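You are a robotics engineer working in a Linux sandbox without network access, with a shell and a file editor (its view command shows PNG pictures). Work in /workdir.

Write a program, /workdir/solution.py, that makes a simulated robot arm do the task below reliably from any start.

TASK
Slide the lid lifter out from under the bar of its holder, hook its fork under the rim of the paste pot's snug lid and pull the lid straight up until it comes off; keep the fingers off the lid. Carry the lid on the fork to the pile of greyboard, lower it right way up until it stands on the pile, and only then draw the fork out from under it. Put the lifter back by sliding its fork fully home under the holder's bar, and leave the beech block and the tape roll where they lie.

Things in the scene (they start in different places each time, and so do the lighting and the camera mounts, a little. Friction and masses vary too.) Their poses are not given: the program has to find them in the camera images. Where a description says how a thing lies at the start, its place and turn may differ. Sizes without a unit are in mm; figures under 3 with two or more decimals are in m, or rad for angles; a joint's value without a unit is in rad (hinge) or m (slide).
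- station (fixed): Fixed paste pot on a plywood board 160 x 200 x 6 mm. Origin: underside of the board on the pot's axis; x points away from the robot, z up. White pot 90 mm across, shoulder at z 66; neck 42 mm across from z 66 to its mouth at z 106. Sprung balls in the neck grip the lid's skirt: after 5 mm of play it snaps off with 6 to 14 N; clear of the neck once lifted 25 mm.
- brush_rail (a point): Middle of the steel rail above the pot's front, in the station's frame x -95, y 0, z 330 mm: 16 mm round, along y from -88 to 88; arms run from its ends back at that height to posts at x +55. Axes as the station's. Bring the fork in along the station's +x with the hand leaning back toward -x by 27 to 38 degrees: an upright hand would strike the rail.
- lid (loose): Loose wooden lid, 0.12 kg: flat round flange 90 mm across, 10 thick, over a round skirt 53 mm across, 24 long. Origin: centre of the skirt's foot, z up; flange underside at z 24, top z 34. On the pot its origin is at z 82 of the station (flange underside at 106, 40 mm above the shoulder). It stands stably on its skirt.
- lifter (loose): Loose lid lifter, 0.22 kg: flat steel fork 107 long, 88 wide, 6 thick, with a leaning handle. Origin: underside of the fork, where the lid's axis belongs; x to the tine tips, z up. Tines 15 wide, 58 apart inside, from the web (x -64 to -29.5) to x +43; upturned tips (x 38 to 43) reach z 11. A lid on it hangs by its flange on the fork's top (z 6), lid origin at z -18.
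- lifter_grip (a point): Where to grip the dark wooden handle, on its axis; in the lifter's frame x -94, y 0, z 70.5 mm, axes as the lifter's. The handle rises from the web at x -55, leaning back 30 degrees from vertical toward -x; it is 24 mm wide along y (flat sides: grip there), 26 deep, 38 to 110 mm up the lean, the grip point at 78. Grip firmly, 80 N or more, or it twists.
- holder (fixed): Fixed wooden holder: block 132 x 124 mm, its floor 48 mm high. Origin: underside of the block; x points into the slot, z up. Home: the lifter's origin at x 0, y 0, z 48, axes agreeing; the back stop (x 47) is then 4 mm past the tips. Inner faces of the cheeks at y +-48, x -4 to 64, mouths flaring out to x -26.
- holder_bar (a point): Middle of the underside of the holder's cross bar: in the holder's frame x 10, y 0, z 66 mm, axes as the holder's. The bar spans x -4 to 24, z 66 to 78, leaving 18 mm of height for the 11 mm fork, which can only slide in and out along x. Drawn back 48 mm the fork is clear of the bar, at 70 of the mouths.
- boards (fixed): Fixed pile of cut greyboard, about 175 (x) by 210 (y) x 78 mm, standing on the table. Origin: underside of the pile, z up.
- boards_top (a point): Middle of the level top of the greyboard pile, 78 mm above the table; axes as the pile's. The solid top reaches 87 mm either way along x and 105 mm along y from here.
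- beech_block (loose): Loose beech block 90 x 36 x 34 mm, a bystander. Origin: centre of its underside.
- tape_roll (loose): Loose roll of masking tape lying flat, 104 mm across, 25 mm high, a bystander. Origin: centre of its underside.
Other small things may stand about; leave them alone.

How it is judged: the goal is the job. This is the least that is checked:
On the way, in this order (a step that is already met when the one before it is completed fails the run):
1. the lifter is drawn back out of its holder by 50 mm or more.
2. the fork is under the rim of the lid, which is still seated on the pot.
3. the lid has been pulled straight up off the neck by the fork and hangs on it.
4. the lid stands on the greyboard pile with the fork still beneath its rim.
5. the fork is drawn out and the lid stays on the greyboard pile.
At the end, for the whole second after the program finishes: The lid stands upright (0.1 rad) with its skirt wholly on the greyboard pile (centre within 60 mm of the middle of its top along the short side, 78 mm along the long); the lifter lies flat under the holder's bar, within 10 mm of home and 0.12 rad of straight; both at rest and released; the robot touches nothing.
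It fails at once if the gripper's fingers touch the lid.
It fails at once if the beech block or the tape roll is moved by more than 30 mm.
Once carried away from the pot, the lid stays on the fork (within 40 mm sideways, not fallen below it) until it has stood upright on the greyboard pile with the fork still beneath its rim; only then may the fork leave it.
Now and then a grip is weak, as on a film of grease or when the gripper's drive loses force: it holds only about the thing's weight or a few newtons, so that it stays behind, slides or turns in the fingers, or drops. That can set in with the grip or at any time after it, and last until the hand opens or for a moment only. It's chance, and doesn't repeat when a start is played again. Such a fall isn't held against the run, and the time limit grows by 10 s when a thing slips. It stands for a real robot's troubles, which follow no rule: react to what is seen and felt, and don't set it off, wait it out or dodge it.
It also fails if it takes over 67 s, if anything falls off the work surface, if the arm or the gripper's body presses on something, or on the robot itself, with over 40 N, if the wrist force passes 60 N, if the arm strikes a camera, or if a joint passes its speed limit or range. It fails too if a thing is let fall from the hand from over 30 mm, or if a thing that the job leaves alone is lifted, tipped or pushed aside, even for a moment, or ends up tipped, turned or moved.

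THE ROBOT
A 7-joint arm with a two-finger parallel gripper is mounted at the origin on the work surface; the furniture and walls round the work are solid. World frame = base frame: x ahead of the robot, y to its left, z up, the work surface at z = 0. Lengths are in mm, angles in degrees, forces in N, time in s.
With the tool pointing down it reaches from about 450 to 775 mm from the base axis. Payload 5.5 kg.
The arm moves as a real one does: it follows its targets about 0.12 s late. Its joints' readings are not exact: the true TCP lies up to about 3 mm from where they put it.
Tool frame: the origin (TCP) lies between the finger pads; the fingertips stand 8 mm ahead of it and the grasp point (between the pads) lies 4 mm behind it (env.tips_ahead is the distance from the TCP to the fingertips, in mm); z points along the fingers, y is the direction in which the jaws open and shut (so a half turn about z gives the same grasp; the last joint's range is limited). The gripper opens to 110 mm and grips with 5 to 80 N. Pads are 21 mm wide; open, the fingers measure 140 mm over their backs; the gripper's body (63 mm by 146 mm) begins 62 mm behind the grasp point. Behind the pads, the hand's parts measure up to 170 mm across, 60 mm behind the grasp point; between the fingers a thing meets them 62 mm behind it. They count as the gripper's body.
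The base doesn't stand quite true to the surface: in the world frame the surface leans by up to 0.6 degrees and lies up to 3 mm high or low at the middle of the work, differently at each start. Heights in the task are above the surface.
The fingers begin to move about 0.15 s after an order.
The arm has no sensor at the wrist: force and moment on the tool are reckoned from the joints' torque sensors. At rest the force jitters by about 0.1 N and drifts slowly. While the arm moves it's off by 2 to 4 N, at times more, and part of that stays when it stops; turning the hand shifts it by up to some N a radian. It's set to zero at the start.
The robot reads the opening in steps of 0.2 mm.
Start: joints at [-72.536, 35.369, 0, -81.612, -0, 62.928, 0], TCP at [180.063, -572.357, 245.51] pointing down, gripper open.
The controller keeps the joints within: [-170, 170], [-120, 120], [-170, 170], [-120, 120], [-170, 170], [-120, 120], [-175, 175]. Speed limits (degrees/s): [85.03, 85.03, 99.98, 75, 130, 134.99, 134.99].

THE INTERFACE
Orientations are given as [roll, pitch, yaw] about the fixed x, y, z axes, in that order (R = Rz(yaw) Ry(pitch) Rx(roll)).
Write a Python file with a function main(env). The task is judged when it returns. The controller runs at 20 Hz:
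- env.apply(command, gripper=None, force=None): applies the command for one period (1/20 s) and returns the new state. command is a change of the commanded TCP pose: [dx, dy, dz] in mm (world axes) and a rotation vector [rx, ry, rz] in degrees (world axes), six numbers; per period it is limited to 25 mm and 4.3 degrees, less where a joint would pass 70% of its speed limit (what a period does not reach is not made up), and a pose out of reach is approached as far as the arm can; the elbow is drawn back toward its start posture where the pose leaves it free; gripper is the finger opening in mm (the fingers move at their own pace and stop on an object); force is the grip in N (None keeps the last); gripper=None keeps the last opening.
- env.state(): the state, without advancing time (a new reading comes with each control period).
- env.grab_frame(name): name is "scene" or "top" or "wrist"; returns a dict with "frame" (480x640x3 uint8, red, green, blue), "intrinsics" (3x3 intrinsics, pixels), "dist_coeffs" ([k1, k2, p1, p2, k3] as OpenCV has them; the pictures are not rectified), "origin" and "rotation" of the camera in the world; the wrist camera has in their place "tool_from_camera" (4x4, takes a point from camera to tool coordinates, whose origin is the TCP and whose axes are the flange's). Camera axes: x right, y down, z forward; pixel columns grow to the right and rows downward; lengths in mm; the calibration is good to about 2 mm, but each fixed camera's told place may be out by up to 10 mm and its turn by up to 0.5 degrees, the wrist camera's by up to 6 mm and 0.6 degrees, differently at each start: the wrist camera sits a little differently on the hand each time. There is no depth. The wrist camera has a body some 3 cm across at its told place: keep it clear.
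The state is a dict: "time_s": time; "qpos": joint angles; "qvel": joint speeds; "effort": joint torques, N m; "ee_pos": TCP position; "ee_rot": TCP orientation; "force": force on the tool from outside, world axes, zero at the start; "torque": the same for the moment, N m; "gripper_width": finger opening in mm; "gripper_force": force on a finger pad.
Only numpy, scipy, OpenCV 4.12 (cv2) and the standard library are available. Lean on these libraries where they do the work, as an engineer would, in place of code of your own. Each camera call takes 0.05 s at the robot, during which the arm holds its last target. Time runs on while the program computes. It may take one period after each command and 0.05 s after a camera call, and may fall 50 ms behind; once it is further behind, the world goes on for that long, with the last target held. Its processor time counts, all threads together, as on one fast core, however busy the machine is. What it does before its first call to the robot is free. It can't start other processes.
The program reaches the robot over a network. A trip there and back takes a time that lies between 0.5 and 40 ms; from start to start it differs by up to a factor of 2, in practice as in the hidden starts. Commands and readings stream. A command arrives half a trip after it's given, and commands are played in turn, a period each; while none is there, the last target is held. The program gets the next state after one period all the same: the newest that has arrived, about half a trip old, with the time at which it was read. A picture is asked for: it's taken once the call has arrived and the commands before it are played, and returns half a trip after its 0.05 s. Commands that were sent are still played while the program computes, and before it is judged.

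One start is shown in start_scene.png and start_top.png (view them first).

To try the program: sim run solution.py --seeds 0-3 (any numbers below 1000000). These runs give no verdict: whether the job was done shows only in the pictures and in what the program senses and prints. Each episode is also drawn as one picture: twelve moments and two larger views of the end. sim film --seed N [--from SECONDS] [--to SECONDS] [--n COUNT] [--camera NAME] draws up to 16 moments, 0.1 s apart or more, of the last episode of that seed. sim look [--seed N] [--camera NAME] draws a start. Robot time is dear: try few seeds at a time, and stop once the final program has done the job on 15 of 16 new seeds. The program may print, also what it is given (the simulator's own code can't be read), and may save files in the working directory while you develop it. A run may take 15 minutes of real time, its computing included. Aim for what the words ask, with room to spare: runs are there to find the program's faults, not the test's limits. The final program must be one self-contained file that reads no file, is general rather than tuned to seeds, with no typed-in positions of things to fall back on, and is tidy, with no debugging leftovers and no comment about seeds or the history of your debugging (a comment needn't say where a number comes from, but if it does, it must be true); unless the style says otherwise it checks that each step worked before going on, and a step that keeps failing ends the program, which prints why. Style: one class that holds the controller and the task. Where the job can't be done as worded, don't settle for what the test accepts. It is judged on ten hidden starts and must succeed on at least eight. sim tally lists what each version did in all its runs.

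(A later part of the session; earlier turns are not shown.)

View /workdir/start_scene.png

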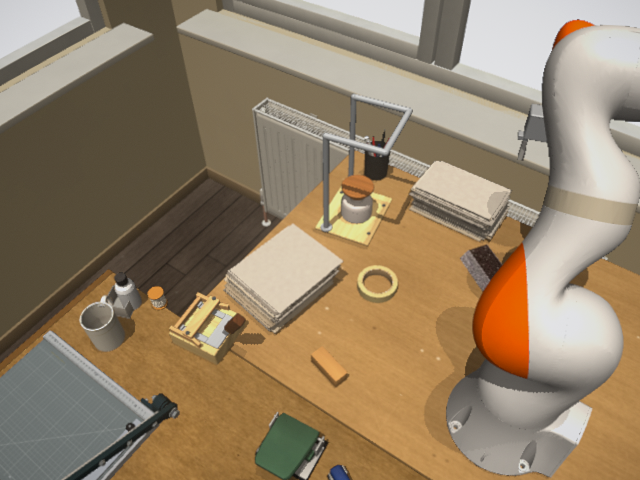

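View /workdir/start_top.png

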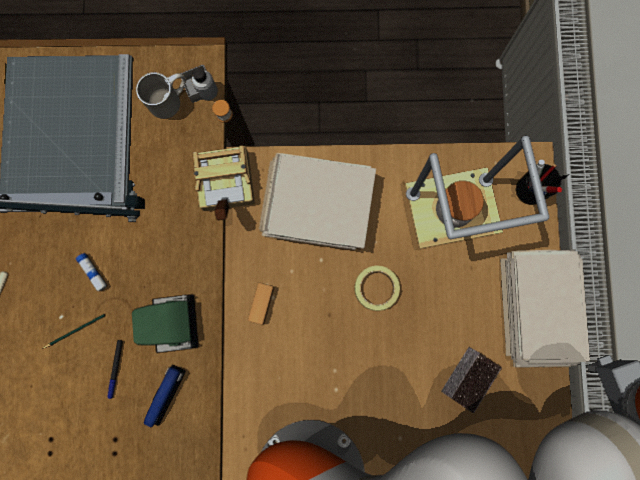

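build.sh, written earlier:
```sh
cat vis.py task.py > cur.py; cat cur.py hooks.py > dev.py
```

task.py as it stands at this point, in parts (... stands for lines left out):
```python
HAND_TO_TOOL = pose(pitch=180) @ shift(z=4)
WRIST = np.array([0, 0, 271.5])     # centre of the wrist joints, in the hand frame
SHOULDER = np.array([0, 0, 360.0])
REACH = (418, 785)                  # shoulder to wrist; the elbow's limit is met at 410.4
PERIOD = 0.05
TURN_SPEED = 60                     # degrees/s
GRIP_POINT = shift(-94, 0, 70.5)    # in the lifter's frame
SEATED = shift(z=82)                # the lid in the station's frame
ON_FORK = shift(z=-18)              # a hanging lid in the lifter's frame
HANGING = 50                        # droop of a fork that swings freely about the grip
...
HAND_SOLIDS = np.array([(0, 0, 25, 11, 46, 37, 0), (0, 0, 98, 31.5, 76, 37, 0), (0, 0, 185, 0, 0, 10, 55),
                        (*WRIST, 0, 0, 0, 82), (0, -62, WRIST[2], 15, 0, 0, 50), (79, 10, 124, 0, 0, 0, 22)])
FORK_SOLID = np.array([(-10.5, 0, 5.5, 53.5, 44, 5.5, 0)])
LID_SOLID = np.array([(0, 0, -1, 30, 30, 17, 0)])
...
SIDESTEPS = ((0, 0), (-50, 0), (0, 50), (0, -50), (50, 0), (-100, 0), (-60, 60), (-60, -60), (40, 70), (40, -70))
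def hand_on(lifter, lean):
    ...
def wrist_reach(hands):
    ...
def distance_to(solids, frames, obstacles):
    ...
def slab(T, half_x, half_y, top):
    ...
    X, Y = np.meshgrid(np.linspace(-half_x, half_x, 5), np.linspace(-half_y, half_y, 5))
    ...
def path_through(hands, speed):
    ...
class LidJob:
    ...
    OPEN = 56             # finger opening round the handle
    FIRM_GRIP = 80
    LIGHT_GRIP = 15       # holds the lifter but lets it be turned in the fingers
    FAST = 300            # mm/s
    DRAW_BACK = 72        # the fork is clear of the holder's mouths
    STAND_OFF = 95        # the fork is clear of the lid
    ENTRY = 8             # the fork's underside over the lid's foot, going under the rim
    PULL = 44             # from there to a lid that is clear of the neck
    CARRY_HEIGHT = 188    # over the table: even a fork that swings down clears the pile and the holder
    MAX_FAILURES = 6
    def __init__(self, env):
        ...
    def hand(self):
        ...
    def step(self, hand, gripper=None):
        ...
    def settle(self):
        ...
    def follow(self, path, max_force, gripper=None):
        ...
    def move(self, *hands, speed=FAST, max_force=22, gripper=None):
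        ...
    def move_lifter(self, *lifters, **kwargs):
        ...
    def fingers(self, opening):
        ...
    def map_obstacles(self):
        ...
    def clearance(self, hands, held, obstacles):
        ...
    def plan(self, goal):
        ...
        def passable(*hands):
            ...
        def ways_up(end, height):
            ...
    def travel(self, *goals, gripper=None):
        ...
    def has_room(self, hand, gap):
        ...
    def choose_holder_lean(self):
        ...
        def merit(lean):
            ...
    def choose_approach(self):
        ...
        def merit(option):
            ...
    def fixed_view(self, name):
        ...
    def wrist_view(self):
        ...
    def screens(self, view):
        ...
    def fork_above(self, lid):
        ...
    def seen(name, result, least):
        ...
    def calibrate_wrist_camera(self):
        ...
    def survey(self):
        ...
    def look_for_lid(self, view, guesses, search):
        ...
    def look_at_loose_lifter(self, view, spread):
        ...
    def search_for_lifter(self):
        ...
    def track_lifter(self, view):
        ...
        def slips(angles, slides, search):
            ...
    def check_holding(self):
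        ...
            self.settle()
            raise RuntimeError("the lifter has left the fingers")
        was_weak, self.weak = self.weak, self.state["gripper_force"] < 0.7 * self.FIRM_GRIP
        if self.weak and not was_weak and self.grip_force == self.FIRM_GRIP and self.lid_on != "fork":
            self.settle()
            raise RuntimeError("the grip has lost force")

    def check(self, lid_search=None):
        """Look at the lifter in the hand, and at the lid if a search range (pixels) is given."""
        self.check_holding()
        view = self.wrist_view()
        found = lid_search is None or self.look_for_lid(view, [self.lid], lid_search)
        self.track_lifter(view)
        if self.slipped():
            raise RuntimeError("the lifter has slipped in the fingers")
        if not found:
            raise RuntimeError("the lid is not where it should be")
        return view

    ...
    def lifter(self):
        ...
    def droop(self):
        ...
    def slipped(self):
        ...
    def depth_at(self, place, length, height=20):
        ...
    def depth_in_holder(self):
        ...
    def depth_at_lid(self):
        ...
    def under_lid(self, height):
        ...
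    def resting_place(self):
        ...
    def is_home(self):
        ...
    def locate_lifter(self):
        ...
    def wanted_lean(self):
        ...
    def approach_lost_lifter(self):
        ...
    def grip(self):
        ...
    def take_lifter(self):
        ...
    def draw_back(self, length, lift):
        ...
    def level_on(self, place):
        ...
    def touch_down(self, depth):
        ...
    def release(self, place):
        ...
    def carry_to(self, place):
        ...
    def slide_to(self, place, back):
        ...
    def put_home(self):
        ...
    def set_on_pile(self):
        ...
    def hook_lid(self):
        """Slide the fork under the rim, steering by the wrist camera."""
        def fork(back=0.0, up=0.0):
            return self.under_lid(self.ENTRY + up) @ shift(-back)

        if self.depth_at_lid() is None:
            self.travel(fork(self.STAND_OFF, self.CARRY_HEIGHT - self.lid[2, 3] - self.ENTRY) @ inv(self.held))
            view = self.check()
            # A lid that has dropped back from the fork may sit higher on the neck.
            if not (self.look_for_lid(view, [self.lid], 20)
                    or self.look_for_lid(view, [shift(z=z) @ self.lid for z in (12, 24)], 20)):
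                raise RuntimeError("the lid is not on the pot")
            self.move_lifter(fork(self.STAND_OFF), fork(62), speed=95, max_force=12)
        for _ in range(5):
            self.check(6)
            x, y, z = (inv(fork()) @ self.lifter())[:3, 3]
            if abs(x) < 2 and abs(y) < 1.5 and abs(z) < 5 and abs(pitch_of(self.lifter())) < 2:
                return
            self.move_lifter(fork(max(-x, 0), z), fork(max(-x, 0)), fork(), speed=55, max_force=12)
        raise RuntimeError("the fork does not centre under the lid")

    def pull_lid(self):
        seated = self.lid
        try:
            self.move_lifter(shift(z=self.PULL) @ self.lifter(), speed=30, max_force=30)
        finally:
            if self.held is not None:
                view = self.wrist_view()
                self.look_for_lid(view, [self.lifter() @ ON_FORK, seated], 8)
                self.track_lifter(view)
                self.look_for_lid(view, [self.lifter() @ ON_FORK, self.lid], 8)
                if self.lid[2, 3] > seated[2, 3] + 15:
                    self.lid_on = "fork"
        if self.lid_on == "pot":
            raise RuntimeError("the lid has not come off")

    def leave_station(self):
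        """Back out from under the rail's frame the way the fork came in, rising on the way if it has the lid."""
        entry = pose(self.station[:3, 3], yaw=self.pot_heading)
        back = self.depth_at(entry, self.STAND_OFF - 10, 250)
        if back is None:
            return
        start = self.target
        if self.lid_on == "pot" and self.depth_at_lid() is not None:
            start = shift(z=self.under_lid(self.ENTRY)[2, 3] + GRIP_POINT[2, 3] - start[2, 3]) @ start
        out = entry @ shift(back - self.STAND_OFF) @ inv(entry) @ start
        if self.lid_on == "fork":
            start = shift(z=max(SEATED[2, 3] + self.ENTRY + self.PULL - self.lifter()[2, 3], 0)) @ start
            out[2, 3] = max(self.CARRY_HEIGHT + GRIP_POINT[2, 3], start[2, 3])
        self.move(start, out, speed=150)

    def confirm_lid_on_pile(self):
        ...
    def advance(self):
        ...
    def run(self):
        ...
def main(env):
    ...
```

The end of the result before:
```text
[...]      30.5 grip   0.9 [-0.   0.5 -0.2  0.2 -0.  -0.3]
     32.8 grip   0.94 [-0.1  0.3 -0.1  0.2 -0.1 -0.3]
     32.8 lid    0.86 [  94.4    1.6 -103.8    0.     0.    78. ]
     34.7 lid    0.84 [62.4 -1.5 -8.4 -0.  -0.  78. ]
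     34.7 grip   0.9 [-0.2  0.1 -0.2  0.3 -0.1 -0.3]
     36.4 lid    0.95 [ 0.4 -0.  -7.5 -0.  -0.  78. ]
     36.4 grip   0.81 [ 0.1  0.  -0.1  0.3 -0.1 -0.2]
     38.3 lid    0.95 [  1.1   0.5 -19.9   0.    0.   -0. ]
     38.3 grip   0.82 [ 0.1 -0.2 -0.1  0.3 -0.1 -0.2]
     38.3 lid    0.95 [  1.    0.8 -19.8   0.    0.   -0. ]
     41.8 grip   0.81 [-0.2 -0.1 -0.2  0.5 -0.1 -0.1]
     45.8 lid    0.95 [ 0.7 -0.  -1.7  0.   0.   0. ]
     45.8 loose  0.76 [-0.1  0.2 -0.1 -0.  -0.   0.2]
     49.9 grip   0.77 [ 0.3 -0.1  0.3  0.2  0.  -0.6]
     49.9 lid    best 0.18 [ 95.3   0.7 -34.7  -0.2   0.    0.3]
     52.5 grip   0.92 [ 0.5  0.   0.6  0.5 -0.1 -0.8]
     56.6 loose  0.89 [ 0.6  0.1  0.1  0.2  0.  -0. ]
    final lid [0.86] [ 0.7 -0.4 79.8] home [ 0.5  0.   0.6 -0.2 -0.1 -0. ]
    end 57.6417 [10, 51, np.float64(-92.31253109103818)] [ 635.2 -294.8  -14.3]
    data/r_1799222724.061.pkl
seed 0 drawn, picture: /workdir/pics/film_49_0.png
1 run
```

```bash
cd /workdir; python3 - <<'E'
s=open('task.py').read()
def rep(a,b):
    global s
    assert s.count(a)==1,a
    s=s.replace(a,b)
a=s.index("    def pull_lid");b=s.index("    def leave_station")
s=s[:a]+'''    def pull_lid(self):
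        """Pull straight up; however that ends, see whether the lid is on the fork or still on the pot."""
        seated = self.lid
        try:
            self.move_lifter(shift(z=self.PULL) @ self.lifter(), speed=30, max_force=30)
        finally:
            if self.held is not None:
                view = self.wrist_view()
                self.look_for_lid(view, [self.lifter() @ ON_FORK, seated], 8)
                self.track_lifter(view)
                self.look_for_lid(view, [self.lifter() @ ON_FORK, self.lid], 8)
            if self.lid[2, 3] > seated[2, 3] + 15:
                self.lid_on = "fork"
            else:
                self.lid = seated
        if self.lid_on == "pot":
            raise RuntimeError("the lid has not come off")

'''+s[b:]
rep('''    def check(self, lid_search=None):
        """Look at the lifter in the hand, and at the lid if a search range (pixels) is given."""''','''    def check(self, lid_too=False):
        """Look at the lifter in the hand, and at the lid if asked; returns the picture."""''')
rep("found = lid_search is None or self.look_for_lid(view, [self.lid], lid_search)","found = not lid_too or self.look_for_lid(view, [self.lid], 8)")
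rep("self.check(6)","self.check(lid_too=True)")
rep('''        """Back out from under the rail's frame the way the fork came in, rising on the way if it has the lid."""''','''        """Back out from under the rail's frame the way the fork came in, rising if it has the lid."""''')
open('task.py','w').write(s)
E
sh build.sh; cp cur.py solution.py; cat solution.py | sed -n '1,420p'
```

```bash
cd /workdir; sed -n '420,1000p' cur.py; awk 'length>120{print FILENAME": "FNR}' cur.py; python3 -m pyflakes cur.py
```

```text
"""Take the paste pot's lid off with the lid lifter, stand it on the greyboard pile, put the lifter back.

The fork goes under the lid from the station's side, not along its +x, and the hand leans about 50
degrees there, not 27 to 38. Along +x this arm's elbow limit puts many stations out of reach, and at
27 to 38 degrees the wrist camera would rise into the rail. The holder in turn can only be reached
with a nearly upright hand, so the grip is changed twice, while the lifter lies on the pile.
"""
from itertools import islice, product
from operator import itemgetter
from types import SimpleNamespace

import cv2
import numpy as np
from scipy.ndimage import uniform_filter1d
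from scipy.spatial.transform import Rotation

cv2.setNumThreads(1)


# ---------------------------------------------------------------- poses (4 x 4, mm and degrees)

def pose(xyz=(0, 0, 0), roll=0.0, pitch=0.0, yaw=0.0):
    T = np.eye(4)
    T[:3, :3] = Rotation.from_euler("xyz", [roll, pitch, yaw], degrees=True).as_matrix()
    T[:3, 3] = xyz
    return T


def shift(x=0.0, y=0.0, z=0.0):
    T = np.eye(4)
    T[:3, 3] = x, y, z
    return T


def move_points(T, points):
    return np.asarray(points) @ T[:3, :3].T + T[:3, 3]


def yaw_of(T):
    return np.degrees(np.arctan2(T[1, 0], T[0, 0]))


def pitch_of(T):
    return np.degrees(np.arctan2(-T[2, 0], T[2, 2]))


def distance(A, B):
    return np.linalg.norm(A[:3, 3] - B[:3, 3])


def turn_between(A, B):
    """World rotation vector, in degrees, that takes pose A to pose B."""
    return Rotation.from_matrix(B[:3, :3] @ A[:3, :3].T).as_rotvec(degrees=True)


inv = np.linalg.inv
share_of = itemgetter(1)


# ---------------------------------------------------------------- shapes of the things

def box(x0, x1, y0, y1, z0, z1):
    return np.array([(x, y, z) for x in (x0, x1) for y in (y0, y1) for z in (z0, z1)], float)


def disc(radius, z0, z1, n=32):
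    a = np.arange(n) * 2 * np.pi / n
    return np.array([(radius * np.cos(t), radius * np.sin(t), z) for t in a for z in (z0, z1)])


def rod(a, b, radius):
    a, b = np.array(a, float), np.array(b, float)
    R = Rotation.align_vectors([b - a], [(0, 0, 1)])[0]
    return a + R.apply(disc(radius, 0, np.linalg.norm(b - a), 12))


def rounded(corners, radius):
    """A box grown by radius on all sides, with round edges."""
    ways = np.array([way for way in product((0, 1), repeat=3) if any(way)], float)
    ways *= radius / np.linalg.norm(ways, axis=1, keepdims=True)
    return np.vstack([corner + ways * np.sign(corner - corners.mean(axis=0)) for corner in corners])


def mirrored(part):
    return [part, part * (1, -1, 1)]


# A model is a list of layers, the later ones in front. A layer is (convex parts, tint): tint is
# +1 if it is warmer in colour than what lies round it, -1 if colder, 0 if that is not known.
# The shapes are those seen in the pictures, with bevelled and rounded edges.
HANDLE_AXES = pose((-55, 0, 3), pitch=-30)
FORK = [box(-63.7, -29.7, -43.7, 43.7, 0.6, 5.4), *mirrored(box(-31, 42.7, 29.3, 43.7, 0.6, 5.4)),
        *mirrored(box(38, 42.7, 29.3, 43.7, 5, 10.4))]
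STEM = [move_points(HANDLE_AXES, box(-6, 6, -7, 7, 0, 40))]
HANDLE = [move_points(HANDLE_AXES, rounded(box(-8.2, 8.8, -7.1, 7.1, 42.7, 105.5), 4.5))]
LIFTER = [(FORK + STEM, -1), (HANDLE, 0)]
FLANGE = [np.vstack([disc(44.5, 27, 31, 48), disc(41, 24, 34)])]
LID = [(FLANGE + [disc(26.5, 0, 24)], 1)]
BAR = [box(-4, 24, -58, 58, 66, 78)]
CHEEKS = [*mirrored(box(-4, 64, 48, 58, 48, 66)), box(47, 57, -48, 48, 48, 66)]
HOLDER = [(CHEEKS, 0), (BAR, 0), (mirrored(disc(5, 78, 80, 12) + (10, 53, 0)), -1)]
HOME = shift(z=48)                  # lifter in the holder's frame
LOADED_HOLDER = [([part + HOME[:3, 3] for part in parts], tint) for parts, tint in LIFTER] + HOLDER
PILE_TOP = box(-96, 96, -112, 112, 70, 78)
PILE = [([PILE_TOP], -1)]
TUBES = [((-95, -88, 330), (-95, 88, 330)),
         *[((-95, y, 330), (55, y, 330)) for y in (-88, 88)],
         *[((55, y, 6), (55, y, 330)) for y in (-88, 88)]]
RAILS = [rod(a, b, 8) for a, b in TUBES]
STATION = [([FLANGE[0] + (0, 0, 82)], 1), (RAILS, -1)]


def pads(width):
    return mirrored(box(-10, 10, width / 2, width / 2 + 2, -18.3, 8))


# ---------------------------------------------------------------- vision

def make_view(shot, camera_pose):
    """A picture as planes of warmth of colour, redness and brightness, with its camera."""
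    red, green, blue = cv2.split(cv2.GaussianBlur(shot["frame"].astype(np.float32), (0, 0), 0.7))
    warmth = (red - blue) / (red + blue + 30)
    redness = (red - green) / (red + green + 10)
    light = red + green + blue
    return SimpleNamespace(features=cv2.merge([warmth, redness, light * (0.15 / light.mean())]),
                           warmth=warmth, redness=redness, pose=camera_pose,
                           K=np.array(shot["intrinsics"]), k1=float(shot["dist_coeffs"][0]))


def project(view, points):
    p = (points - view.pose[:3, 3]) @ view.pose[:3, :3]
    xy = np.clip(p[..., :2] / np.maximum(p[..., 2:], 1.0), -1.6, 1.6)
    xy = xy * (1 + view.k1 * (xy ** 2).sum(-1, keepdims=True))
    return xy * view.K[[0, 1], [0, 1]] + view.K[:2, 2]


def sample(image, uv):
    return cv2.remap(image, uv.astype(np.float32), None, cv2.INTER_LINEAR, borderMode=cv2.BORDER_REPLICATE)


def outline(view, model, T, screens=(), spacing=4.0):
    """Visible outline of a model at pose T: model points, outward picture normals and tints.

    screens are convex parts in world coordinates that stand in front of the model."""
    covered = np.ones(view.features.shape[:2], np.uint8)
    covered[4:-4, 4:-4] = 0
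    found = []
    for parts, tint in [([move_points(inv(T), s) for s in screens], None), *model[::-1]]:
        points, normals = [], []
        for part in parts:
            uv = project(view, move_points(T, part))
            hull = cv2.convexHull(uv.astype(np.float32), returnPoints=False).ravel()
            cv2.fillConvexPoly(covered, np.rint(uv[hull] * 16).astype(np.int32), 1, shift=4)
            sides = uv[np.roll(hull, -1)] - uv[hull]
            lengths = np.linalg.norm(sides, axis=1) + 1e-9
            ends = np.cumsum(lengths)
            along = np.arange(spacing / 2, ends[-1], spacing)
            i = np.searchsorted(ends, along)
            t = ((ends[i] - along) / lengths[i])[:, None]
            points.append(part[hull[i]] * t + part[np.roll(hull, -1)[i]] * (1 - t))
            normals.append(sides[i, ::-1] * (1, -1) / lengths[i, None])
        if tint is not None:
            points, normals = np.vstack(points), np.vstack(normals)
            outside = project(view, move_points(T, points)) + 2.5 * normals
            u, v = np.clip(np.rint(outside).astype(int), 0, np.array(covered.shape[::-1]) - 1).T
            free = covered[v, u] == 0
            found.append(np.c_[points, normals, np.full(len(points), tint)][free])
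    found = np.vstack(found)
    return found[:, :3], found[:, 3:5], found[:, 5]


def edge_strength(view, uv, normals, tints, half_step):
    """Contrast, from 0 to 1, across the normals at the picture points uv (points x trials x 2)."""
    step = normals[:, None] * half_step
    change = sample(view.features, uv - step) - sample(view.features, uv + step)
    tints = tints[:, None, None]
    change[..., :2] = np.where(change[..., :2] * tints < 0, 0, change[..., :2])
    contrast = np.linalg.norm(change, axis=-1)
    return contrast / (contrast + 0.04)


def fit(view, model, T, spread, search=0.0, screens=(), pivot=(0, 0, 0)):
    """Pull a model from pose T onto the edges in a picture; returns its pose and the share of
    its outline that lies on an edge.

    spread holds how far T may be wrong along and about the model's own axes (mm, degrees; turns
    are about pivot), and search how far off it may be in the picture, in pixels."""
    spread = np.maximum(np.array(spread, float), 1e-4)

    def moved(d):
        return T @ shift(*(pivot + d[:3])) @ pose((0, 0, 0), *d[3:]) @ shift(*np.negative(pivot))

    d = np.zeros(6)
    for n, reach in enumerate((6, 4, 3, 2.5, 2.5)):
        if n in (0, 2):
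            points, normals, tints = outline(view, model, moved(d), screens)
        if len(points) < 12:
            return T, 0.0
        uv = project(view, move_points(moved(d), points))
        slopes = np.stack([((project(view, move_points(moved(d + 0.1 * e), points)) - uv) * normals).sum(1) / 0.1
                           for e in np.eye(6)], axis=1)
        start = np.zeros(2)
        if n == 0 and search:
            steps = np.arange(-search, search + 1, 2.0)
            shifts = np.stack(np.meshgrid(steps, steps), -1).reshape(-1, 2)
            few = slice(None, None, 1 + len(uv) // 100)
            scores = edge_strength(view, uv[few, None] + shifts, normals[few], tints[few], 2.0).mean(0)
            start = shifts[np.argmax(scores)]
        offsets = np.arange(-reach, reach + 0.1, 0.25)
        strength = edge_strength(view, (uv + start)[:, None] + normals[:, None] * offsets[:, None],
                                 normals, tints, 1.0)
        best = np.argmax(strength * (1 - 0.1 * (offsets / reach) ** 2), axis=1)
        peak = strength[np.arange(len(uv)), best] * (abs(offsets[best]) < reach)
        gaps = offsets[best] + normals @ start
        left, weights = offsets[best], peak
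        for _ in range(4):
            weights = peak ** 2 / (1 + (left / (0.3 * reach)) ** 2) ** 2
            step = np.linalg.solve(slopes.T * weights @ slopes + np.diag(spread ** -2.0),
                                   slopes.T * weights @ gaps - d / spread ** 2)
            left = gaps - slopes @ step
        d = d + step
    return moved(d), np.sum((abs(left) < 1.2) & (peak > 0.25)) / (len(left) + 5)


def find_flat(view, plane, height, patches, yaws=(0,), count=1, cell=4.0):
    """Search the table ahead of the robot for a flat pattern in a feature plane, at a given height.

    patches are (convex part, value), painted in turn. Returns the count best poses on the table."""
    xs, ys = np.arange(300, 900, cell), np.arange(-560, 560, cell)
    X, Y = np.meshgrid(xs, ys)
    plan = sample(plane, project(view, np.dstack([X, Y, np.full_like(X, height)])))
    half = int(max(np.hypot(*part[:, :2].T).max() for part, _ in patches) / cell)
    costs = []
    for yaw in yaws:
        template, mask = np.zeros((2, 2 * half + 1, 2 * half + 1), np.float32)
        for part, value in patches:
            corners = move_points(pose(yaw=yaw), part)[:, :2] / cell + half
            hull = cv2.convexHull(np.rint(corners * 16).astype(np.int32))
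            cv2.fillConvexPoly(template, hull, value, shift=4)
            cv2.fillConvexPoly(mask, hull, 1, shift=4)
        costs.append(cv2.matchTemplate(plan, template, cv2.TM_SQDIFF, mask=mask) / mask.sum())
    cost = np.min(costs, axis=0)
    j, i = np.nonzero(cost == cv2.erode(cost, np.ones((half, half), np.uint8)))
    turn = np.argmin(costs, axis=0)
    return [pose((xs[i[k] + half], ys[j[k] + half], 0), yaw=yaws[turn[j[k], i[k]]])
            for k in np.argsort(cost[j, i])[:count]]


def turned_to_rail(view, station):
    """The station turned about the pot's axis so that its rail lies best on the picture's edges."""
    points, normals, tints = outline(view, STATION[1:], station)
    turned = [station @ pose(yaw=yaw) for yaw in range(-30, 31, 3)]
    uv = np.stack([project(view, move_points(T, points)) for T in turned], axis=1)
    return turned[np.argmax(edge_strength(view, uv, normals, tints, 3.0).mean(axis=0))]


def handle_spots(view, height):
    """Where the rays through the largest blobs of the handle's red-brown hue meet a level plane."""
    mask = np.uint8((view.redness > 0.55 * view.warmth + 0.015) & (view.warmth > 0.05))
    mask = cv2.morphologyEx(mask, cv2.MORPH_OPEN, np.ones((7, 7), np.uint8))
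    _, _, stats, centres = cv2.connectedComponentsWithStats(mask)
    centres = centres[1 + np.argsort(-stats[1:, cv2.CC_STAT_AREA])[:2]]
    rays = np.c_[centres, np.ones(len(centres))] @ (view.pose[:3, :3] @ inv(view.K)).T
    return view.pose[:3, 3] + rays * (height - view.pose[2, 3]) / rays[:, 2:]


def best_fit(view, model, guesses, *args, **kwargs):
    return max((fit(view, model, T, *args, **kwargs) for T in guesses), key=share_of, default=(np.eye(4), 0.0))


# ---------------------------------------------------------------- the arm and its paths

# The hand frame has its origin at the grasp point, x toward the wrist camera and z up the hand.
HAND_TO_TOOL = pose(pitch=180) @ shift(z=4)
WRIST = np.array([0, 0, 271.5])     # centre of the wrist joints, in the hand frame
SHOULDER = np.array([0, 0, 360.0])
REACH = (418, 785)                  # shoulder to wrist; the elbow's limit is met at 410.4
PERIOD = 0.05
TURN_SPEED = 60                     # degrees/s
GRIP_POINT = shift(-94, 0, 70.5)    # in the lifter's frame
SEATED = shift(z=82)                # the lid in the station's frame
ON_FORK = shift(z=-18)              # a hanging lid in the lifter's frame
HANGING = 50                        # droop of a fork that swings freely about the grip
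# Rounded boxes (centre, half sizes, radius): fingers, gripper body, flange, wrist, its cap, camera.
HAND_SOLIDS = np.array([(0, 0, 25, 11, 46, 37, 0), (0, 0, 98, 31.5, 76, 37, 0), (0, 0, 185, 0, 0, 10, 55),
                        (*WRIST, 0, 0, 0, 82), (0, -62, WRIST[2], 15, 0, 0, 50), (79, 10, 124, 0, 0, 0, 22)])
FORK_SOLID = np.array([(-10.5, 0, 5.5, 53.5, 44, 5.5, 0)])
LID_SOLID = np.array([(0, 0, -1, 30, 30, 17, 0)])
# Steps aside that a path may take before it rises, along and across the hand's heading.
SIDESTEPS = ((0, 0), (-50, 0), (0, 50), (0, -50), (50, 0), (-100, 0), (-60, 60), (-60, -60), (40, 70), (40, -70))


def hand_on(lifter, lean):
    """Pose of a hand that holds the lifter at its grip point, leaning back by lean."""
    return lifter @ GRIP_POINT @ pose(pitch=-lean)


def wrist_reach(hands):
    return np.linalg.norm(hands[..., :3, :3] @ WRIST + hands[..., :3, 3] - SHOULDER, axis=-1)


def distance_to(solids, frames, obstacles):
    """For each frame, the least distance of its rounded boxes from spheres (x, y, z, radius)."""
    local = (obstacles[:, :3] - frames[:, None, :3, 3]) @ frames[:, :3, :3]
    gaps = [np.linalg.norm(np.maximum(abs(local - s[:3]) - s[3:6], 0), axis=-1) - s[6] for s in solids]
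    return (np.min(gaps, axis=0) - obstacles[:, 3]).min(axis=1)


def slab(T, half_x, half_y, top):
    """Spheres of no size over a level top."""
    X, Y = np.meshgrid(np.linspace(-half_x, half_x, 5), np.linspace(-half_y, half_y, 5))
    return np.c_[move_points(T, np.c_[X.ravel(), Y.ravel(), np.full(X.size, top)]), np.zeros(X.size)]


def path_through(hands, speed):
    """Hand poses, one a period, along straight legs through the given poses with rounded corners."""
    hands = np.array(hands)
    keys = np.c_[hands[:, :3, 3], Rotation.from_matrix(hands[:, :3, :3]).as_euler("xyz", degrees=True)]
    keys[:, 3:] = np.unwrap(keys[:, 3:], period=360, axis=0)
    wrists = hands[:, :3, :3] @ WRIST + hands[:, :3, 3]
    legs = [np.linalg.norm(np.diff(v, axis=0), axis=1) / limit
            for v, limit in ((keys[:, :3], speed), (wrists, max(speed, 280)), (keys[:, 3:], TURN_SPEED))]
    times = np.r_[0, np.cumsum(np.max(legs, axis=0) + 1e-6)]
    ease = 3 if speed < 100 else 5
    ticks = np.arange(1 - ease, times[-1] / PERIOD + ease) * PERIOD
    rows = np.column_stack([np.interp(ticks, times, column) for column in keys.T])
    for _ in range(2):
        rows = uniform_filter1d(rows, ease, axis=0, mode="nearest")
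    path = np.tile(np.eye(4), (len(rows) - 1, 1, 1))
    path[:, :3, :3] = Rotation.from_euler("xyz", rows[1:, 3:], degrees=True).as_matrix()
    path[:, :3, 3] = rows[1:, :3]
    return path


class LidJob:
    """Controller and task. A check that fails raises RuntimeError; run() then looks again and goes on."""

    OPEN = 56             # finger opening round the handle
    FIRM_GRIP = 80
    LIGHT_GRIP = 15       # holds the lifter but lets it be turned in the fingers
    FAST = 300            # mm/s
    DRAW_BACK = 72        # the fork is clear of the holder's mouths
    STAND_OFF = 95        # the fork is clear of the lid
    ENTRY = 8             # the fork's underside over the lid's foot, going under the rim
    PULL = 44             # from there to a lid that is clear of the neck
    CARRY_HEIGHT = 188    # over the table: even a fork that swings down clears the pile and the holder
    MAX_FAILURES = 6

    def __init__(self, env):
        self.env = env
        self.state = env.state()
        self.target = self.hand()
        self.grip_force = self.FIRM_GRIP
        self.camera = None                                  # wrist camera in the hand frame
        self.station = self.holder = self.pile = None       # poses of the fixed things
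        self.frame = self.tops = None                       # obstacles: the rail's tubes, level tops
        self.holder_lean = self.pot_lean = self.pot_heading = None
        self.rest = None                                    # the lifter's place on the pile
        self.held = None                                    # lifter in the hand frame, while gripped
        self.weak = False                                   # the pads' force has fallen off
        self.lean = None                                    # of the hand, when it gripped
        self.loose = None                                   # lifter in the world, while not gripped
        self.lost = False                                   # the loose lifter has to be searched for
        self.lid = None
        self.lid_on = "pot"                                 # then "fork", then "pile"

    # ------------------------------------------------------------ controller

    def hand(self):
        return pose(self.state["ee_pos"], *self.state["ee_rot"]) @ inv(HAND_TO_TOOL)

    def step(self, hand, gripper=None):
        old, new = self.target @ HAND_TO_TOOL, hand @ HAND_TO_TOOL
        self.state = self.env.apply(np.r_[new[:3, 3] - old[:3, 3], turn_between(old, new)],
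                                    gripper=gripper, force=self.grip_force)
        self.target = hand

    def settle(self):
        for n in range(15):
            before = self.hand()
            self.step(self.target)
            if n >= 2 and distance(before, self.hand()) < 0.15:
                break

    def follow(self, path, max_force, gripper=None):
        """Play a path; stop and return False if the force changes by more than max_force."""
        at_start = np.array(self.state["force"])
        for hand in path:
            self.step(hand, gripper)
            self.check_holding()
            if np.linalg.norm(self.state["force"] - at_start) > max_force:
                self.step(self.hand())
                self.settle()
                return False
        self.settle()
        return True

    def move(self, *hands, speed=FAST, max_force=22, gripper=None):
        for _ in range(3):
            if not self.follow(path_through([self.target, *hands], speed), max_force, gripper):
                raise RuntimeError("the hand met something on its way")
            if distance(self.hand(), hands[-1]) < 2.5:
                return
            # A joint's speed limit has cut the motion short: make up the rest.
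            self.target, hands, speed = self.hand(), hands[-1:], min(speed, 90)
        raise RuntimeError("the hand does not get to its target")

    def move_lifter(self, *lifters, **kwargs):
        self.move(*(T @ inv(self.held) for T in lifters), **kwargs)

    def fingers(self, opening):
        for n in range(30):
            width = self.state["gripper_width"]
            self.step(self.target, opening)
            if n >= 5 and abs(self.state["gripper_width"] - width) < 0.3:
                break

    # ------------------------------------------------------------ keeping clear

    def map_obstacles(self):
```

```text
    def map_obstacles(self):
        tubes = np.vstack([np.linspace(a, b, int(np.linalg.norm(np.subtract(a, b)) / 15)) for a, b in TUBES])
        self.frame = np.c_[move_points(self.station, tubes), np.full(len(tubes), 8.0)]
        self.tops = np.vstack([slab(self.station, 32, 32, 106), slab(self.lid, 32, 32, 34),
                               slab(self.pile, 96, 112, 78), slab(self.holder @ shift(30), 34, 58, 80)])

    def clearance(self, hands, held, obstacles):
        hands = np.array(hands)
        gaps = [distance_to(HAND_SOLIDS, hands, obstacles)]
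        if held is not None:
            solids = np.vstack([FORK_SOLID, LID_SOLID]) if self.lid_on == "fork" else FORK_SOLID
            gaps.append(distance_to(solids, hands @ held, obstacles))
        return np.min(gaps, axis=0)

    def plan(self, goal):
        """Poses that lead to goal within reach and clear of things (straight, or aside and over), or None."""
        ends = np.array([self.target, goal])
        # A fork that hangs down may brush the tops as it is lifted out from between them.
        hanging = self.held is not None and self.droop() > 8
        zones = [(spheres, held, margin, self.clearance(ends, held, spheres)) for spheres, held, margin
                 in ((self.frame, self.held, 25), (self.tops, None if hanging else self.held, 15))]

        def passable(*hands):
            path = path_through(hands, self.FAST)[::2]
            reach = wrist_reach(path)
            if reach.min() < min(REACH[0], *wrist_reach(ends) - 1) or reach.max() > REACH[1]:
                return False
            # Near an end that is itself closer than the margin, it is enough to draw away.
            slack = 0.05 * np.linalg.norm(path[:, None, :3, 3] - ends[:, :3, 3], axis=-1) - 3
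            return all((self.clearance(path, held, spheres) > np.minimum((at_ends + slack).min(1), margin)).all()
                       for spheres, held, margin, at_ends in zones)

        def ways_up(end, height):
            rise = height - end[2, 3]
            for aside in SIDESTEPS:
                x, y, _ = move_points(pose(yaw=yaw_of(end)), (*aside, 0))
                way = [shift(x, y, min(15, rise)) @ end, shift(x, y, rise) @ end]
                if passable(end, *way):
                    yield way

        lowest = ends[:, 2, 3].max()
        if hanging or (self.held is not None and np.hypot(*(goal - self.target)[:2, 3]) > 80):
            lowest = max(lowest, self.CARRY_HEIGHT + GRIP_POINT[2, 3])
        elif passable(*ends):
            return [goal]
        for height in (lowest, lowest + 45, *(h for h in (330, 385, 445, 480) if h > lowest + 45)):
            for up, down in product(*(islice(ways_up(end, height), 3) for end in ends)):
                if passable(ends[0], *up, *down[::-1], goal):
                    return [*up, *down[::-1], goal]
        return None

    def travel(self, *goals, gripper=None):
        """Go to the first of the hand poses that a clear path leads to; returns its index."""
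        for index, goal in enumerate(goals):
            way = self.plan(goal)
            if way:
                self.move(*way, gripper=gripper)
                return index
        raise RuntimeError("no clear path within the arm's reach")

    def has_room(self, hand, gap):
        return (REACH[0] < wrist_reach(hand) < REACH[1]
                and self.clearance([hand], None, np.vstack([self.frame, self.tops]))[0] > gap)

    def choose_holder_lean(self):
        """The lean that lets the arm draw the lifter back, with room at the rail."""
        def merit(lean):
            hands = np.array([hand_on(self.holder @ HOME @ shift(x, 0, z), lean)
                              for x, z in ((0, 0), (0, 60), (-self.DRAW_BACK, 0), (-self.DRAW_BACK, 50))])
            gap = self.clearance(hands, None, self.frame).min()
            return min(wrist_reach(hands).min() - REACH[0], 0), min(gap, 30)

        self.holder_lean = max(range(20, -16, -5), key=merit)

    def choose_approach(self):
        """Heading and lean at the pot, coming from the pile's side, and the lifter's place on the pile."""
        side, low = np.sign((inv(self.station) @ self.pile)[1, 3]), SEATED[2, 3] + self.ENTRY

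        def merit(option):
            lean, entry = option[0], self.station @ pose(yaw=-side * option[1])
            corners = [(-self.STAND_OFF, self.CARRY_HEIGHT), (-self.STAND_OFF, low), (0, low), (0, low + self.PULL)]
            hands = np.array([hand_on(entry @ shift(x, 0, z), lean)
                              for a, b in zip(corners, np.roll(corners, -1, axis=0)) for x, z in np.linspace(a, b, 5)])
            gap = self.clearance(hands, inv(hand_on(np.eye(4), lean)), self.frame).min()
            reach = wrist_reach(hands)
            return min(reach.min() - REACH[0] - 12, REACH[1] - 25 - reach.max(), 0), min(gap, 18)

        self.pot_lean, turn = max(product((51, 47, 43), (78, 81, 75, 84, 72, 87, 69)), key=merit)
        self.pot_heading = yaw_of(self.station) - side * turn
        rests = [pose(self.pile[:3, 3] + (0, 0, 78), yaw=-side * yaw) for yaw in range(5, 90, 3)]
        self.rest = min(rests, key=lambda T: abs(wrist_reach(hand_on(T, self.pot_lean)) - 560))

    # ------------------------------------------------------------ seeing

    def fixed_view(self, name):
        shot = self.env.grab_frame(name)
        return make_view(shot, pose(shot["origin"], *shot["rotation"]))

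    def wrist_view(self):
        """The wrist picture, with the hand's own parts that stand in it."""
        hand, half = self.hand(), self.state["gripper_width"] / 2
        view = make_view(self.env.grab_frame("wrist"), hand @ self.camera)
        parts = [*mirrored(box(-11, 11, half, half + 17, -12, 62)), box(-33, 33, -85, 85, 60, 100)]
        view.hand_parts = [move_points(hand, part) for part in parts]
        return view

    def screens(self, view):
        """What may stand between the wrist camera and the lifter."""
        lid = self.lifter() @ ON_FORK if self.lid_on == "fork" and self.held is not None else self.lid
        parts = list(view.hand_parts)
        if not self.fork_above(lid):
            parts.append(move_points(lid, FLANGE[0]))
        if self.depth_in_holder() is not None:
            parts.append(move_points(self.holder, BAR[0]))
        return parts

    def fork_above(self, lid):
        return self.held is not None and self.lid_on != "fork" and self.lifter()[2, 3] > lid[2, 3] + 50

    @staticmethod
    def seen(name, result, least):
        if share_of(result) < least:
            raise RuntimeError(f"the {name} cannot be made out in the picture")
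        return result[0]

    def calibrate_wrist_camera(self):
        """Find how the camera sits on the hand from the finger pads in its picture."""
        shot = self.env.grab_frame("wrist")
        told = np.array(shot["tool_from_camera"])
        result = fit(make_view(shot, told), [(pads(self.state["gripper_width"]), 0)], np.eye(4),
                     (4, 4, 4, 0.3, 0.3, 0.3), 20, pivot=told[:3, 3])
        self.camera = HAND_TO_TOOL @ inv(self.seen("pair of finger pads", result, 0.35)) @ told

    def survey(self):
        """Find the station, the pile and the holder in the top camera's picture."""
        view = self.fixed_view("top")
        yaws, spread = range(-24, 25, 8), (10, 10, 0, 0, 0, 8)
        red = np.float32(view.redness > np.percentile(view.redness[::4, ::4], 80) + 0.05)
        lids = find_flat(view, red, 116, [(disc(55, 0, 0), 0), (FLANGE[0], 1)], count=3)
        stations = [turned_to_rail(view, T) for T in lids]
        self.station = self.seen("station", best_fit(view, STATION, stations, spread, 6), 0.5)
        piles = find_flat(view, view.warmth, 78, [(box(-112, 112, -128, 128, 0, 0), 0.25), (PILE_TOP, 0.04)], yaws, 2)
        self.pile = self.seen("pile", best_fit(view, PILE, piles, spread, 6), 0.4)
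        pattern = [(box(-64, 64, -62, 62, 0, 0), 0.24), *((part, 0) for part in FORK), (BAR[0], 0.28)]
        holders = find_flat(view, view.warmth, 54, pattern, yaws, 3, cell=3.0)
        self.holder = self.seen("holder", best_fit(view, LOADED_HOLDER, holders, spread, 6), 0.45)
        self.lid = self.station @ SEATED
        self.map_obstacles()

    def look_for_lid(self, view, guesses, search):
        fork = [move_points(self.lifter(), part) for part in FORK] if self.fork_above(guesses[0]) else []
        lid, share = best_fit(view, LID, guesses, (4, 4, 2, 0, 0, 0), search, view.hand_parts + fork)
        if share > 0.6:
            self.lid = lid
        return share > 0.6

    def look_at_loose_lifter(self, view, spread):
        self.lost = True
        result = fit(view, LIFTER, self.loose, spread, 10, self.screens(view))
        if share_of(result) < 0.65:
            guesses = [self.loose @ shift(x) for x in (-12, 12, 24, 36)]
            result = max(result, best_fit(view, LIFTER, guesses, spread, 14, self.screens(view)), key=share_of)
        self.loose = self.seen("lifter", result, 0.5)
        self.lost = False

    def search_for_lifter(self):
        """Try upright poses of the lifter, with the lid if it had it, wherever a handle is seen."""
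        view, grip = self.wrist_view(), GRIP_POINT[:3, 3]
        guesses = [pose(spot, yaw=yaw_of(self.loose) + turn) @ inv(GRIP_POINT)
                   for surface in (0, 48, 66, 78) for spot in handle_spots(view, surface + grip[2])
                   for turn in range(-48, 49, 12)]
        model, screens = (LIFTER + LID, view.hand_parts) if self.lid_on == "fork" else (LIFTER, self.screens(view))
        result = best_fit(view, model, guesses, (10, 10, 2, 1, 1, 8), 20, screens, grip)
        if self.lid_on == "fork" and not self.look_for_lid(view, [result[0]], 10):
            raise RuntimeError("the lid has fallen off the fork")
        for _ in range(3):
            result = fit(view, LIFTER, result[0], (10, 10, 10, 6, 6, 8), 0, self.screens(view), grip)
        self.loose = self.seen("dropped lifter", result, 0.6)

    def track_lifter(self, view):
        """Measure how the lifter sits in the fingers, where it can turn about the grip and slide."""
        hand, screens = self.hand(), self.screens(view)
        grasp = inv(self.held)[:3, 3]

        def slips(angles, slides, search):
            guesses = [shift(z=-slide) @ hand @ pose(pitch=angle) @ self.held for angle in angles for slide in slides]
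            return best_fit(view, LIFTER, guesses, (3, 1, 3, 0.4, 3, 0.5), search, screens, grasp)

        steady = fit(view, LIFTER, hand @ self.held, (0.4, 0.7, 0.3, 0.3, 0.15, 0.4), 0, screens, grasp)
        moved = slips((0, 3.5, 7), (0,), 0)
        if max(share_of(steady), share_of(moved)) < 0.62:
            moved = max(moved, slips(np.arange(-10, 66, 5) - self.droop(), (0, 12, 24), 10), key=share_of)
        lifter, share = moved if share_of(moved) > share_of(steady) + 0.1 else steady
        if share > 0.4:
            self.held = inv(hand) @ lifter
        else:  # Still between the fingers but out of sight: it hangs behind them.
            self.held = pose(pitch=HANGING - self.droop()) @ self.held

    def check_holding(self):
        """Stop if the fingers are empty, or if they lose force and no lid is on its way to the pile."""
        if self.held is None:
            return
        if self.state["gripper_width"] < 15:
            self.loose, self.held, self.lost = self.lifter(), None, True
            self.settle()
            raise RuntimeError("the lifter has left the fingers")
        was_weak, self.weak = self.weak, self.state["gripper_force"] < 0.7 * self.FIRM_GRIP
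        if self.weak and not was_weak and self.grip_force == self.FIRM_GRIP and self.lid_on != "fork":
            self.settle()
            raise RuntimeError("the grip has lost force")

    def check(self, lid_too=False):
        """Look at the lifter in the hand, and at the lid if asked; returns the picture."""
        self.check_holding()
        view = self.wrist_view()
        found = not lid_too or self.look_for_lid(view, [self.lid], 8)
        self.track_lifter(view)
        if self.slipped():
            raise RuntimeError("the lifter has slipped in the fingers")
        if not found:
            raise RuntimeError("the lid is not where it should be")
        return view

    # ------------------------------------------------------------ what is known of the lifter

    def lifter(self):
        return self.loose if self.held is None else self.hand() @ self.held

    def droop(self):
        return pitch_of(self.held) - self.lean

    def slipped(self):
        """Whether the grip is weak, or the lifter has moved more in it than the hand can make up for."""
        return self.weak or not -4 < self.droop() < 8 or distance(self.held @ GRIP_POINT, np.eye(4)) > 9

    def depth_at(self, place, length, height=20):
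        """How far the fork's tips are drawn back from a place, or None if not in line with it and near."""
        x, y, z = move_points(inv(place) @ self.lifter(), (43, 0, 0))
        return 43 - x if -20 < 43 - x < length and abs(y) < 15 and z < height else None

    def depth_in_holder(self):
        return self.depth_at(self.holder @ HOME, self.DRAW_BACK + 25)

    def depth_at_lid(self):
        """The same at a standing lid, as long as the tips are over the pot or the pile."""
        if self.lid_on == "fork":
            return None
        return self.depth_at(self.under_lid(0), 70 if self.lid_on == "pot" else 125)

    def under_lid(self, height):
        """Pose of a level fork centred on the lid, height above the lid's foot."""
        heading = self.pot_heading if self.lid_on == "pot" else yaw_of(self.rest)
        return pose(self.lid[:3, 3] + (0, 0, height), yaw=heading)

    def resting_place(self):
        """The holder's floor or the pile's top if the fork is flat on it and would stay there, else None."""
        if self.lid_on != "fork" and abs(pitch_of(self.lifter())) < 3:
            for place in (self.holder @ HOME, self.rest):
                if self.depth_at(place, 20, 6) is not None:
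                    return place
        return None

    def is_home(self):
        error = inv(self.holder @ HOME) @ self.loose
        return self.held is None and not self.lost and distance(error, np.eye(4)) < 6 and abs(yaw_of(error)) < 4

    # ------------------------------------------------------------ taking and leaving the lifter

    def locate_lifter(self):
        """Look at the holder from above the rail's height, then from close by."""
        self.travel(shift(z=265) @ hand_on(self.holder @ HOME, 15), gripper=self.OPEN)
        view = self.wrist_view()
        result = fit(view, LOADED_HOLDER, self.holder, (10, 10, 3, 0, 0, 2), 24, view.hand_parts)
        holder = self.seen("holder", result, 0.35)
        # The top camera's error is much the same for all three things.
        correction = shift(*(holder - self.holder)[:3, 3])
        self.station, self.pile, self.lid = correction @ self.station, correction @ self.pile, correction @ self.lid
        self.holder, self.loose = holder, holder @ HOME
        self.map_obstacles()
        self.choose_holder_lean()
        self.choose_approach()
        self.travel(shift(z=55) @ hand_on(self.loose, self.holder_lean))
        view = self.wrist_view()
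        self.look_at_loose_lifter(view, (4, 4, 2, 0.3, 0.3, 2))
        self.holder = fit(view, HOLDER, self.loose @ inv(HOME), (2, 2, 0, 0, 0, 1), 0, view.hand_parts)[0]

    def wanted_lean(self):
        at_holder = self.lid_on == "pile" or self.depth_in_holder() is not None
        return self.holder_lean if at_holder else self.pot_lean

    def approach_lost_lifter(self):
        """Find the lifter where it fell, and bring the open hand over its handle."""
        self.fingers(100)
        self.move(self.target @ shift(z=25), speed=150)
        above = pose((*self.loose[:2, 3], 170), yaw=yaw_of(self.loose))
        lookouts = [hand_on(above @ shift(x, 0, z), lean)
                    for x, z in ((-30, 0), (-90, 0), (-30, 90), (-30, 200)) for lean in (15, 0, 30, 45)]
        self.travel(*(hand for hand in lookouts if self.has_room(hand, 15)))
        self.search_for_lifter()
        wanted = self.wanted_lean()
        leans = [lean for lean in sorted([wanted, *range(-15, 56, 5)], key=lambda lean: abs(lean - wanted))
                 if all(self.has_room(hand_on(self.loose, lean) @ shift(z=z), 5) for z in (0, 25, 50))]
        index = self.travel(*(hand_on(self.loose, lean) @ shift(z=50) for lean in leans), gripper=self.OPEN)
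        self.lean = leans[index]
        self.look_at_loose_lifter(self.wrist_view(), (4, 4, 4, 2, 2, 3))

    def grip(self):
        if self.lost:
            self.approach_lost_lifter()
        else:
            self.lean = self.wanted_lean()
        self.move(hand_on(self.loose, self.lean), speed=90)
        self.grip_force = self.FIRM_GRIP
        self.fingers(0)
        if not 20 < self.state["gripper_width"] < 28:
            self.lost = True
            raise RuntimeError("the fingers did not close on the handle")
        view = self.wrist_view()
        lifter, _ = fit(view, LIFTER, self.loose, (1.5, 2, 0.5, 0.3, 0.2, 1), 0, self.screens(view))
        self.held, self.weak = inv(self.hand()) @ lifter, False

    def take_lifter(self):
        """Grip the lifter, slide it out from under the bar or the set-down lid, and raise it to try the grip."""
        self.grip()
        in_holder, at_lid = self.depth_in_holder(), self.depth_at_lid()
        if (in_holder is not None and self.lid_on == "pile") or (at_lid is not None and self.lid_on == "pot"):
            return
        if in_holder is not None:
            self.draw_back(self.DRAW_BACK - in_holder, 3)
        elif at_lid is not None:
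            self.draw_back(self.STAND_OFF - at_lid, 5)
        rise = 28 if in_holder is not None else max(28, 106 - self.lifter()[2, 3])
        self.move_lifter(shift(z=rise) @ self.lifter(), speed=150)
        view = self.check()
        if self.lid_on == "pile" and self.look_for_lid(view, [self.lifter() @ ON_FORK], 0):
            self.lid_on = "fork"
            raise RuntimeError("the lid has come away with the fork")

    def draw_back(self, length, lift):
        start = shift(z=lift) @ self.lifter()
        self.move_lifter(start, start @ shift(-length), speed=80, max_force=15)

    def level_on(self, place):
        """Stand the tips of a drooping fork on a place and, gripping lightly, swing it flat again."""
        grasp, hands = inv(self.held)[:3, 3], []
        for angle in np.linspace(self.droop(), 0, 6):
            hand = place @ pose(pitch=-self.lean)
            hand[:3, 3] = move_points(place @ shift(43) @ pose(pitch=angle) @ shift(-43), grasp)
            hands.append(hand)
        if distance(hands[0], self.target) > 60:
            self.travel(shift(z=25) @ hands[0])
        self.move(shift(z=3) @ hands[0], speed=120)
        self.grip_force = self.LIGHT_GRIP
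        try:
            self.move(*hands, speed=95, max_force=30)
        finally:
            self.grip_force = self.FIRM_GRIP
        self.held = inv(self.hand()) @ place

    def touch_down(self, depth):
        """Lower the fork, by depth at most, until a surface is felt under it; returns the fork's height."""
        if self.follow(path_through([self.target, shift(z=-depth) @ self.target], 10), 5):
            raise RuntimeError("the fork does not meet the surface")
        return self.lifter()[2, 3]

    def release(self, place):
        self.loose = pose((*self.lifter()[:2, 3], place[2, 3]), yaw=yaw_of(self.lifter()))
        self.held = None
        self.fingers(self.OPEN)

    def carry_to(self, place):
        """Carry a fork that is about level to a pose, and see how it sits in the fingers by then."""
        if self.droop() < 8:
            self.travel(place @ inv(self.held))
            self.track_lifter(self.wrist_view())

    def slide_to(self, place, back):
        """Set the fork on a surface, back from a place, slide it there just clear of the surface and let go."""
        start, doubt = place @ shift(-back), 1.5
        if distance(start, self.lifter()) > 60:
            self.carry_to(shift(z=50) @ start)
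        if self.droop() < -2.5:
            # Pushed nose up: lifted level, it either stays so or sinks onto its tips.
            self.move_lifter(shift(z=6) @ start, speed=95)
            self.track_lifter(self.wrist_view())
            self.lean = min(self.lean, pitch_of(self.held))
        if self.droop() > 2.5 or self.slipped():
            self.level_on(start)
        else:
            self.move_lifter(shift(z=5) @ start, speed=120)
            place, doubt = shift(z=self.touch_down(11) - place[2, 3] + 0.5) @ place, 0.3
        self.move_lifter(place @ shift(-back, 0, 2.5), place @ shift(z=2.5), place, speed=70, max_force=16)
        self.release(place)
        self.look_at_loose_lifter(self.wrist_view(), (3, 3, doubt, 0.2, 0.2, 2))

    def put_home(self):
        mouth, back = self.DRAW_BACK - 8, self.depth_in_holder()
        self.slide_to(self.holder @ HOME, mouth if back is None else min(back, mouth))
        if not self.is_home():
            raise RuntimeError("the lifter is not fully home")

    def set_on_pile(self):
        """Lay the lifter on the middle of the pile; a lid on the fork comes to stand there first."""
        carrying = self.lid_on == "fork"
        if distance(self.rest, self.lifter()) > 60:
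            self.carry_to(shift(z=self.CARRY_HEIGHT - 78) @ self.rest)
        if self.slipped():
            self.level_on(shift(z=3) @ self.rest)
            doubt = 1.5
        else:
            if carrying:
                self.move_lifter(shift(z=26) @ self.rest, speed=150)
            self.move_lifter(shift(z=8) @ self.rest, speed=35 if carrying else 150)
            self.rest[2, 3] = self.touch_down(19)
            doubt = 0.3
        self.release(self.rest)
        view = self.wrist_view()
        if carrying:
            if self.look_for_lid(view, [self.rest @ shift(x) for x in (0, 20, 40)], 16):
                self.lid_on = "pile"
            else:
                print("The lid has not arrived on the pile; going back to the pot for it.")
                self.lid_on, self.lid = "pot", self.station @ SEATED
            self.map_obstacles()
        self.look_at_loose_lifter(view, (3, 3, doubt, 0.2, 0.2, 2))

    # ------------------------------------------------------------ the lid

    def hook_lid(self):
        """Slide the fork under the rim, steering by the wrist camera."""
        def fork(back=0.0, up=0.0):
            return self.under_lid(self.ENTRY + up) @ shift(-back)

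        if self.depth_at_lid() is None:
            self.travel(fork(self.STAND_OFF, self.CARRY_HEIGHT - self.lid[2, 3] - self.ENTRY) @ inv(self.held))
            view = self.check()
            # A lid that has dropped back from the fork may sit higher on the neck.
            if not (self.look_for_lid(view, [self.lid], 20)
                    or self.look_for_lid(view, [shift(z=z) @ self.lid for z in (12, 24)], 20)):
                raise RuntimeError("the lid is not on the pot")
            self.move_lifter(fork(self.STAND_OFF), fork(62), speed=95, max_force=12)
        for _ in range(5):
            self.check(lid_too=True)
            x, y, z = (inv(fork()) @ self.lifter())[:3, 3]
            if abs(x) < 2 and abs(y) < 1.5 and abs(z) < 5 and abs(pitch_of(self.lifter())) < 2:
                return
            self.move_lifter(fork(max(-x, 0), z), fork(max(-x, 0)), fork(), speed=55, max_force=12)
        raise RuntimeError("the fork does not centre under the lid")

    def pull_lid(self):
        """Pull straight up; however that ends, see whether the lid is on the fork or still on the pot."""
        seated = self.lid
        try:
            self.move_lifter(shift(z=self.PULL) @ self.lifter(), speed=30, max_force=30)
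        finally:
            if self.held is not None:
                view = self.wrist_view()
                self.look_for_lid(view, [self.lifter() @ ON_FORK, seated], 8)
                self.track_lifter(view)
                self.look_for_lid(view, [self.lifter() @ ON_FORK, self.lid], 8)
            if self.lid[2, 3] > seated[2, 3] + 15:
                self.lid_on = "fork"
            else:
                self.lid = seated
        if self.lid_on == "pot":
            raise RuntimeError("the lid has not come off")

    def leave_station(self):
        """Back out from under the rail's frame the way the fork came in, rising if it has the lid."""
        entry = pose(self.station[:3, 3], yaw=self.pot_heading)
        back = self.depth_at(entry, self.STAND_OFF - 10, 250)
        if back is None:
            return
        start = self.target
        if self.lid_on == "pot" and self.depth_at_lid() is not None:
            start = shift(z=self.under_lid(self.ENTRY)[2, 3] + GRIP_POINT[2, 3] - start[2, 3]) @ start
        out = entry @ shift(back - self.STAND_OFF) @ inv(entry) @ start
        if self.lid_on == "fork":
            start = shift(z=max(SEATED[2, 3] + self.ENTRY + self.PULL - self.lifter()[2, 3], 0)) @ start
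            out[2, 3] = max(self.CARRY_HEIGHT + GRIP_POINT[2, 3], start[2, 3])
        self.move(start, out, speed=150)

    def confirm_lid_on_pile(self):
        for name in ("top", "scene"):
            lid, share = fit(self.fixed_view(name), LID, self.lid, (10, 10, 0, 0, 0, 0), 14)
            if share > 0.5 and distance(lid, self.rest) < 55:
                return
        raise RuntimeError("the lifter is home, but the fixed cameras do not show the lid on the pile")

    # ------------------------------------------------------------ the task

    def advance(self):
        """Do the next thing that the state of the lifter and the lid calls for."""
        if self.held is None:
            self.take_lifter()
        elif self.slipped() and self.resting_place() is not None:
            self.release(self.resting_place())
            self.look_at_loose_lifter(self.wrist_view(), (3, 3, 1.5, 0.2, 0.2, 2))
        elif self.slipped() and self.depth_in_holder() is not None:
            self.put_home()
        elif self.slipped() and self.lid_on == "pile" and self.depth_at_lid() is not None:
            self.slide_to(self.under_lid(0), self.depth_at_lid())
        elif self.lid_on == "pile":
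            self.put_home()
        elif self.lid_on == "pot" and self.lean == self.pot_lean and not self.slipped():
            self.hook_lid()
            self.pull_lid()
        else:
            self.leave_station()
            self.set_on_pile()

    def run(self):
        self.calibrate_wrist_camera()
        self.survey()
        self.locate_lifter()
        failures = 0
        while not (self.lid_on == "pile" and self.is_home()):
            try:
                self.advance()
            except RuntimeError as trouble:
                failures += 1
                if failures > self.MAX_FAILURES:
                    raise
                print(f"{self.state['time_s']:.1f} s: {trouble}")
                if self.held is not None:
                    self.track_lifter(self.wrist_view())
        self.move(shift(z=55) @ self.target, speed=150)
        self.confirm_lid_on_pile()


def main(env):
    try:
        LidJob(env).run()
        print("Done: the lid stands on the pile and the lifter is home.")
    except RuntimeError as trouble:
        print(f"Stopped: {trouble}.")
```

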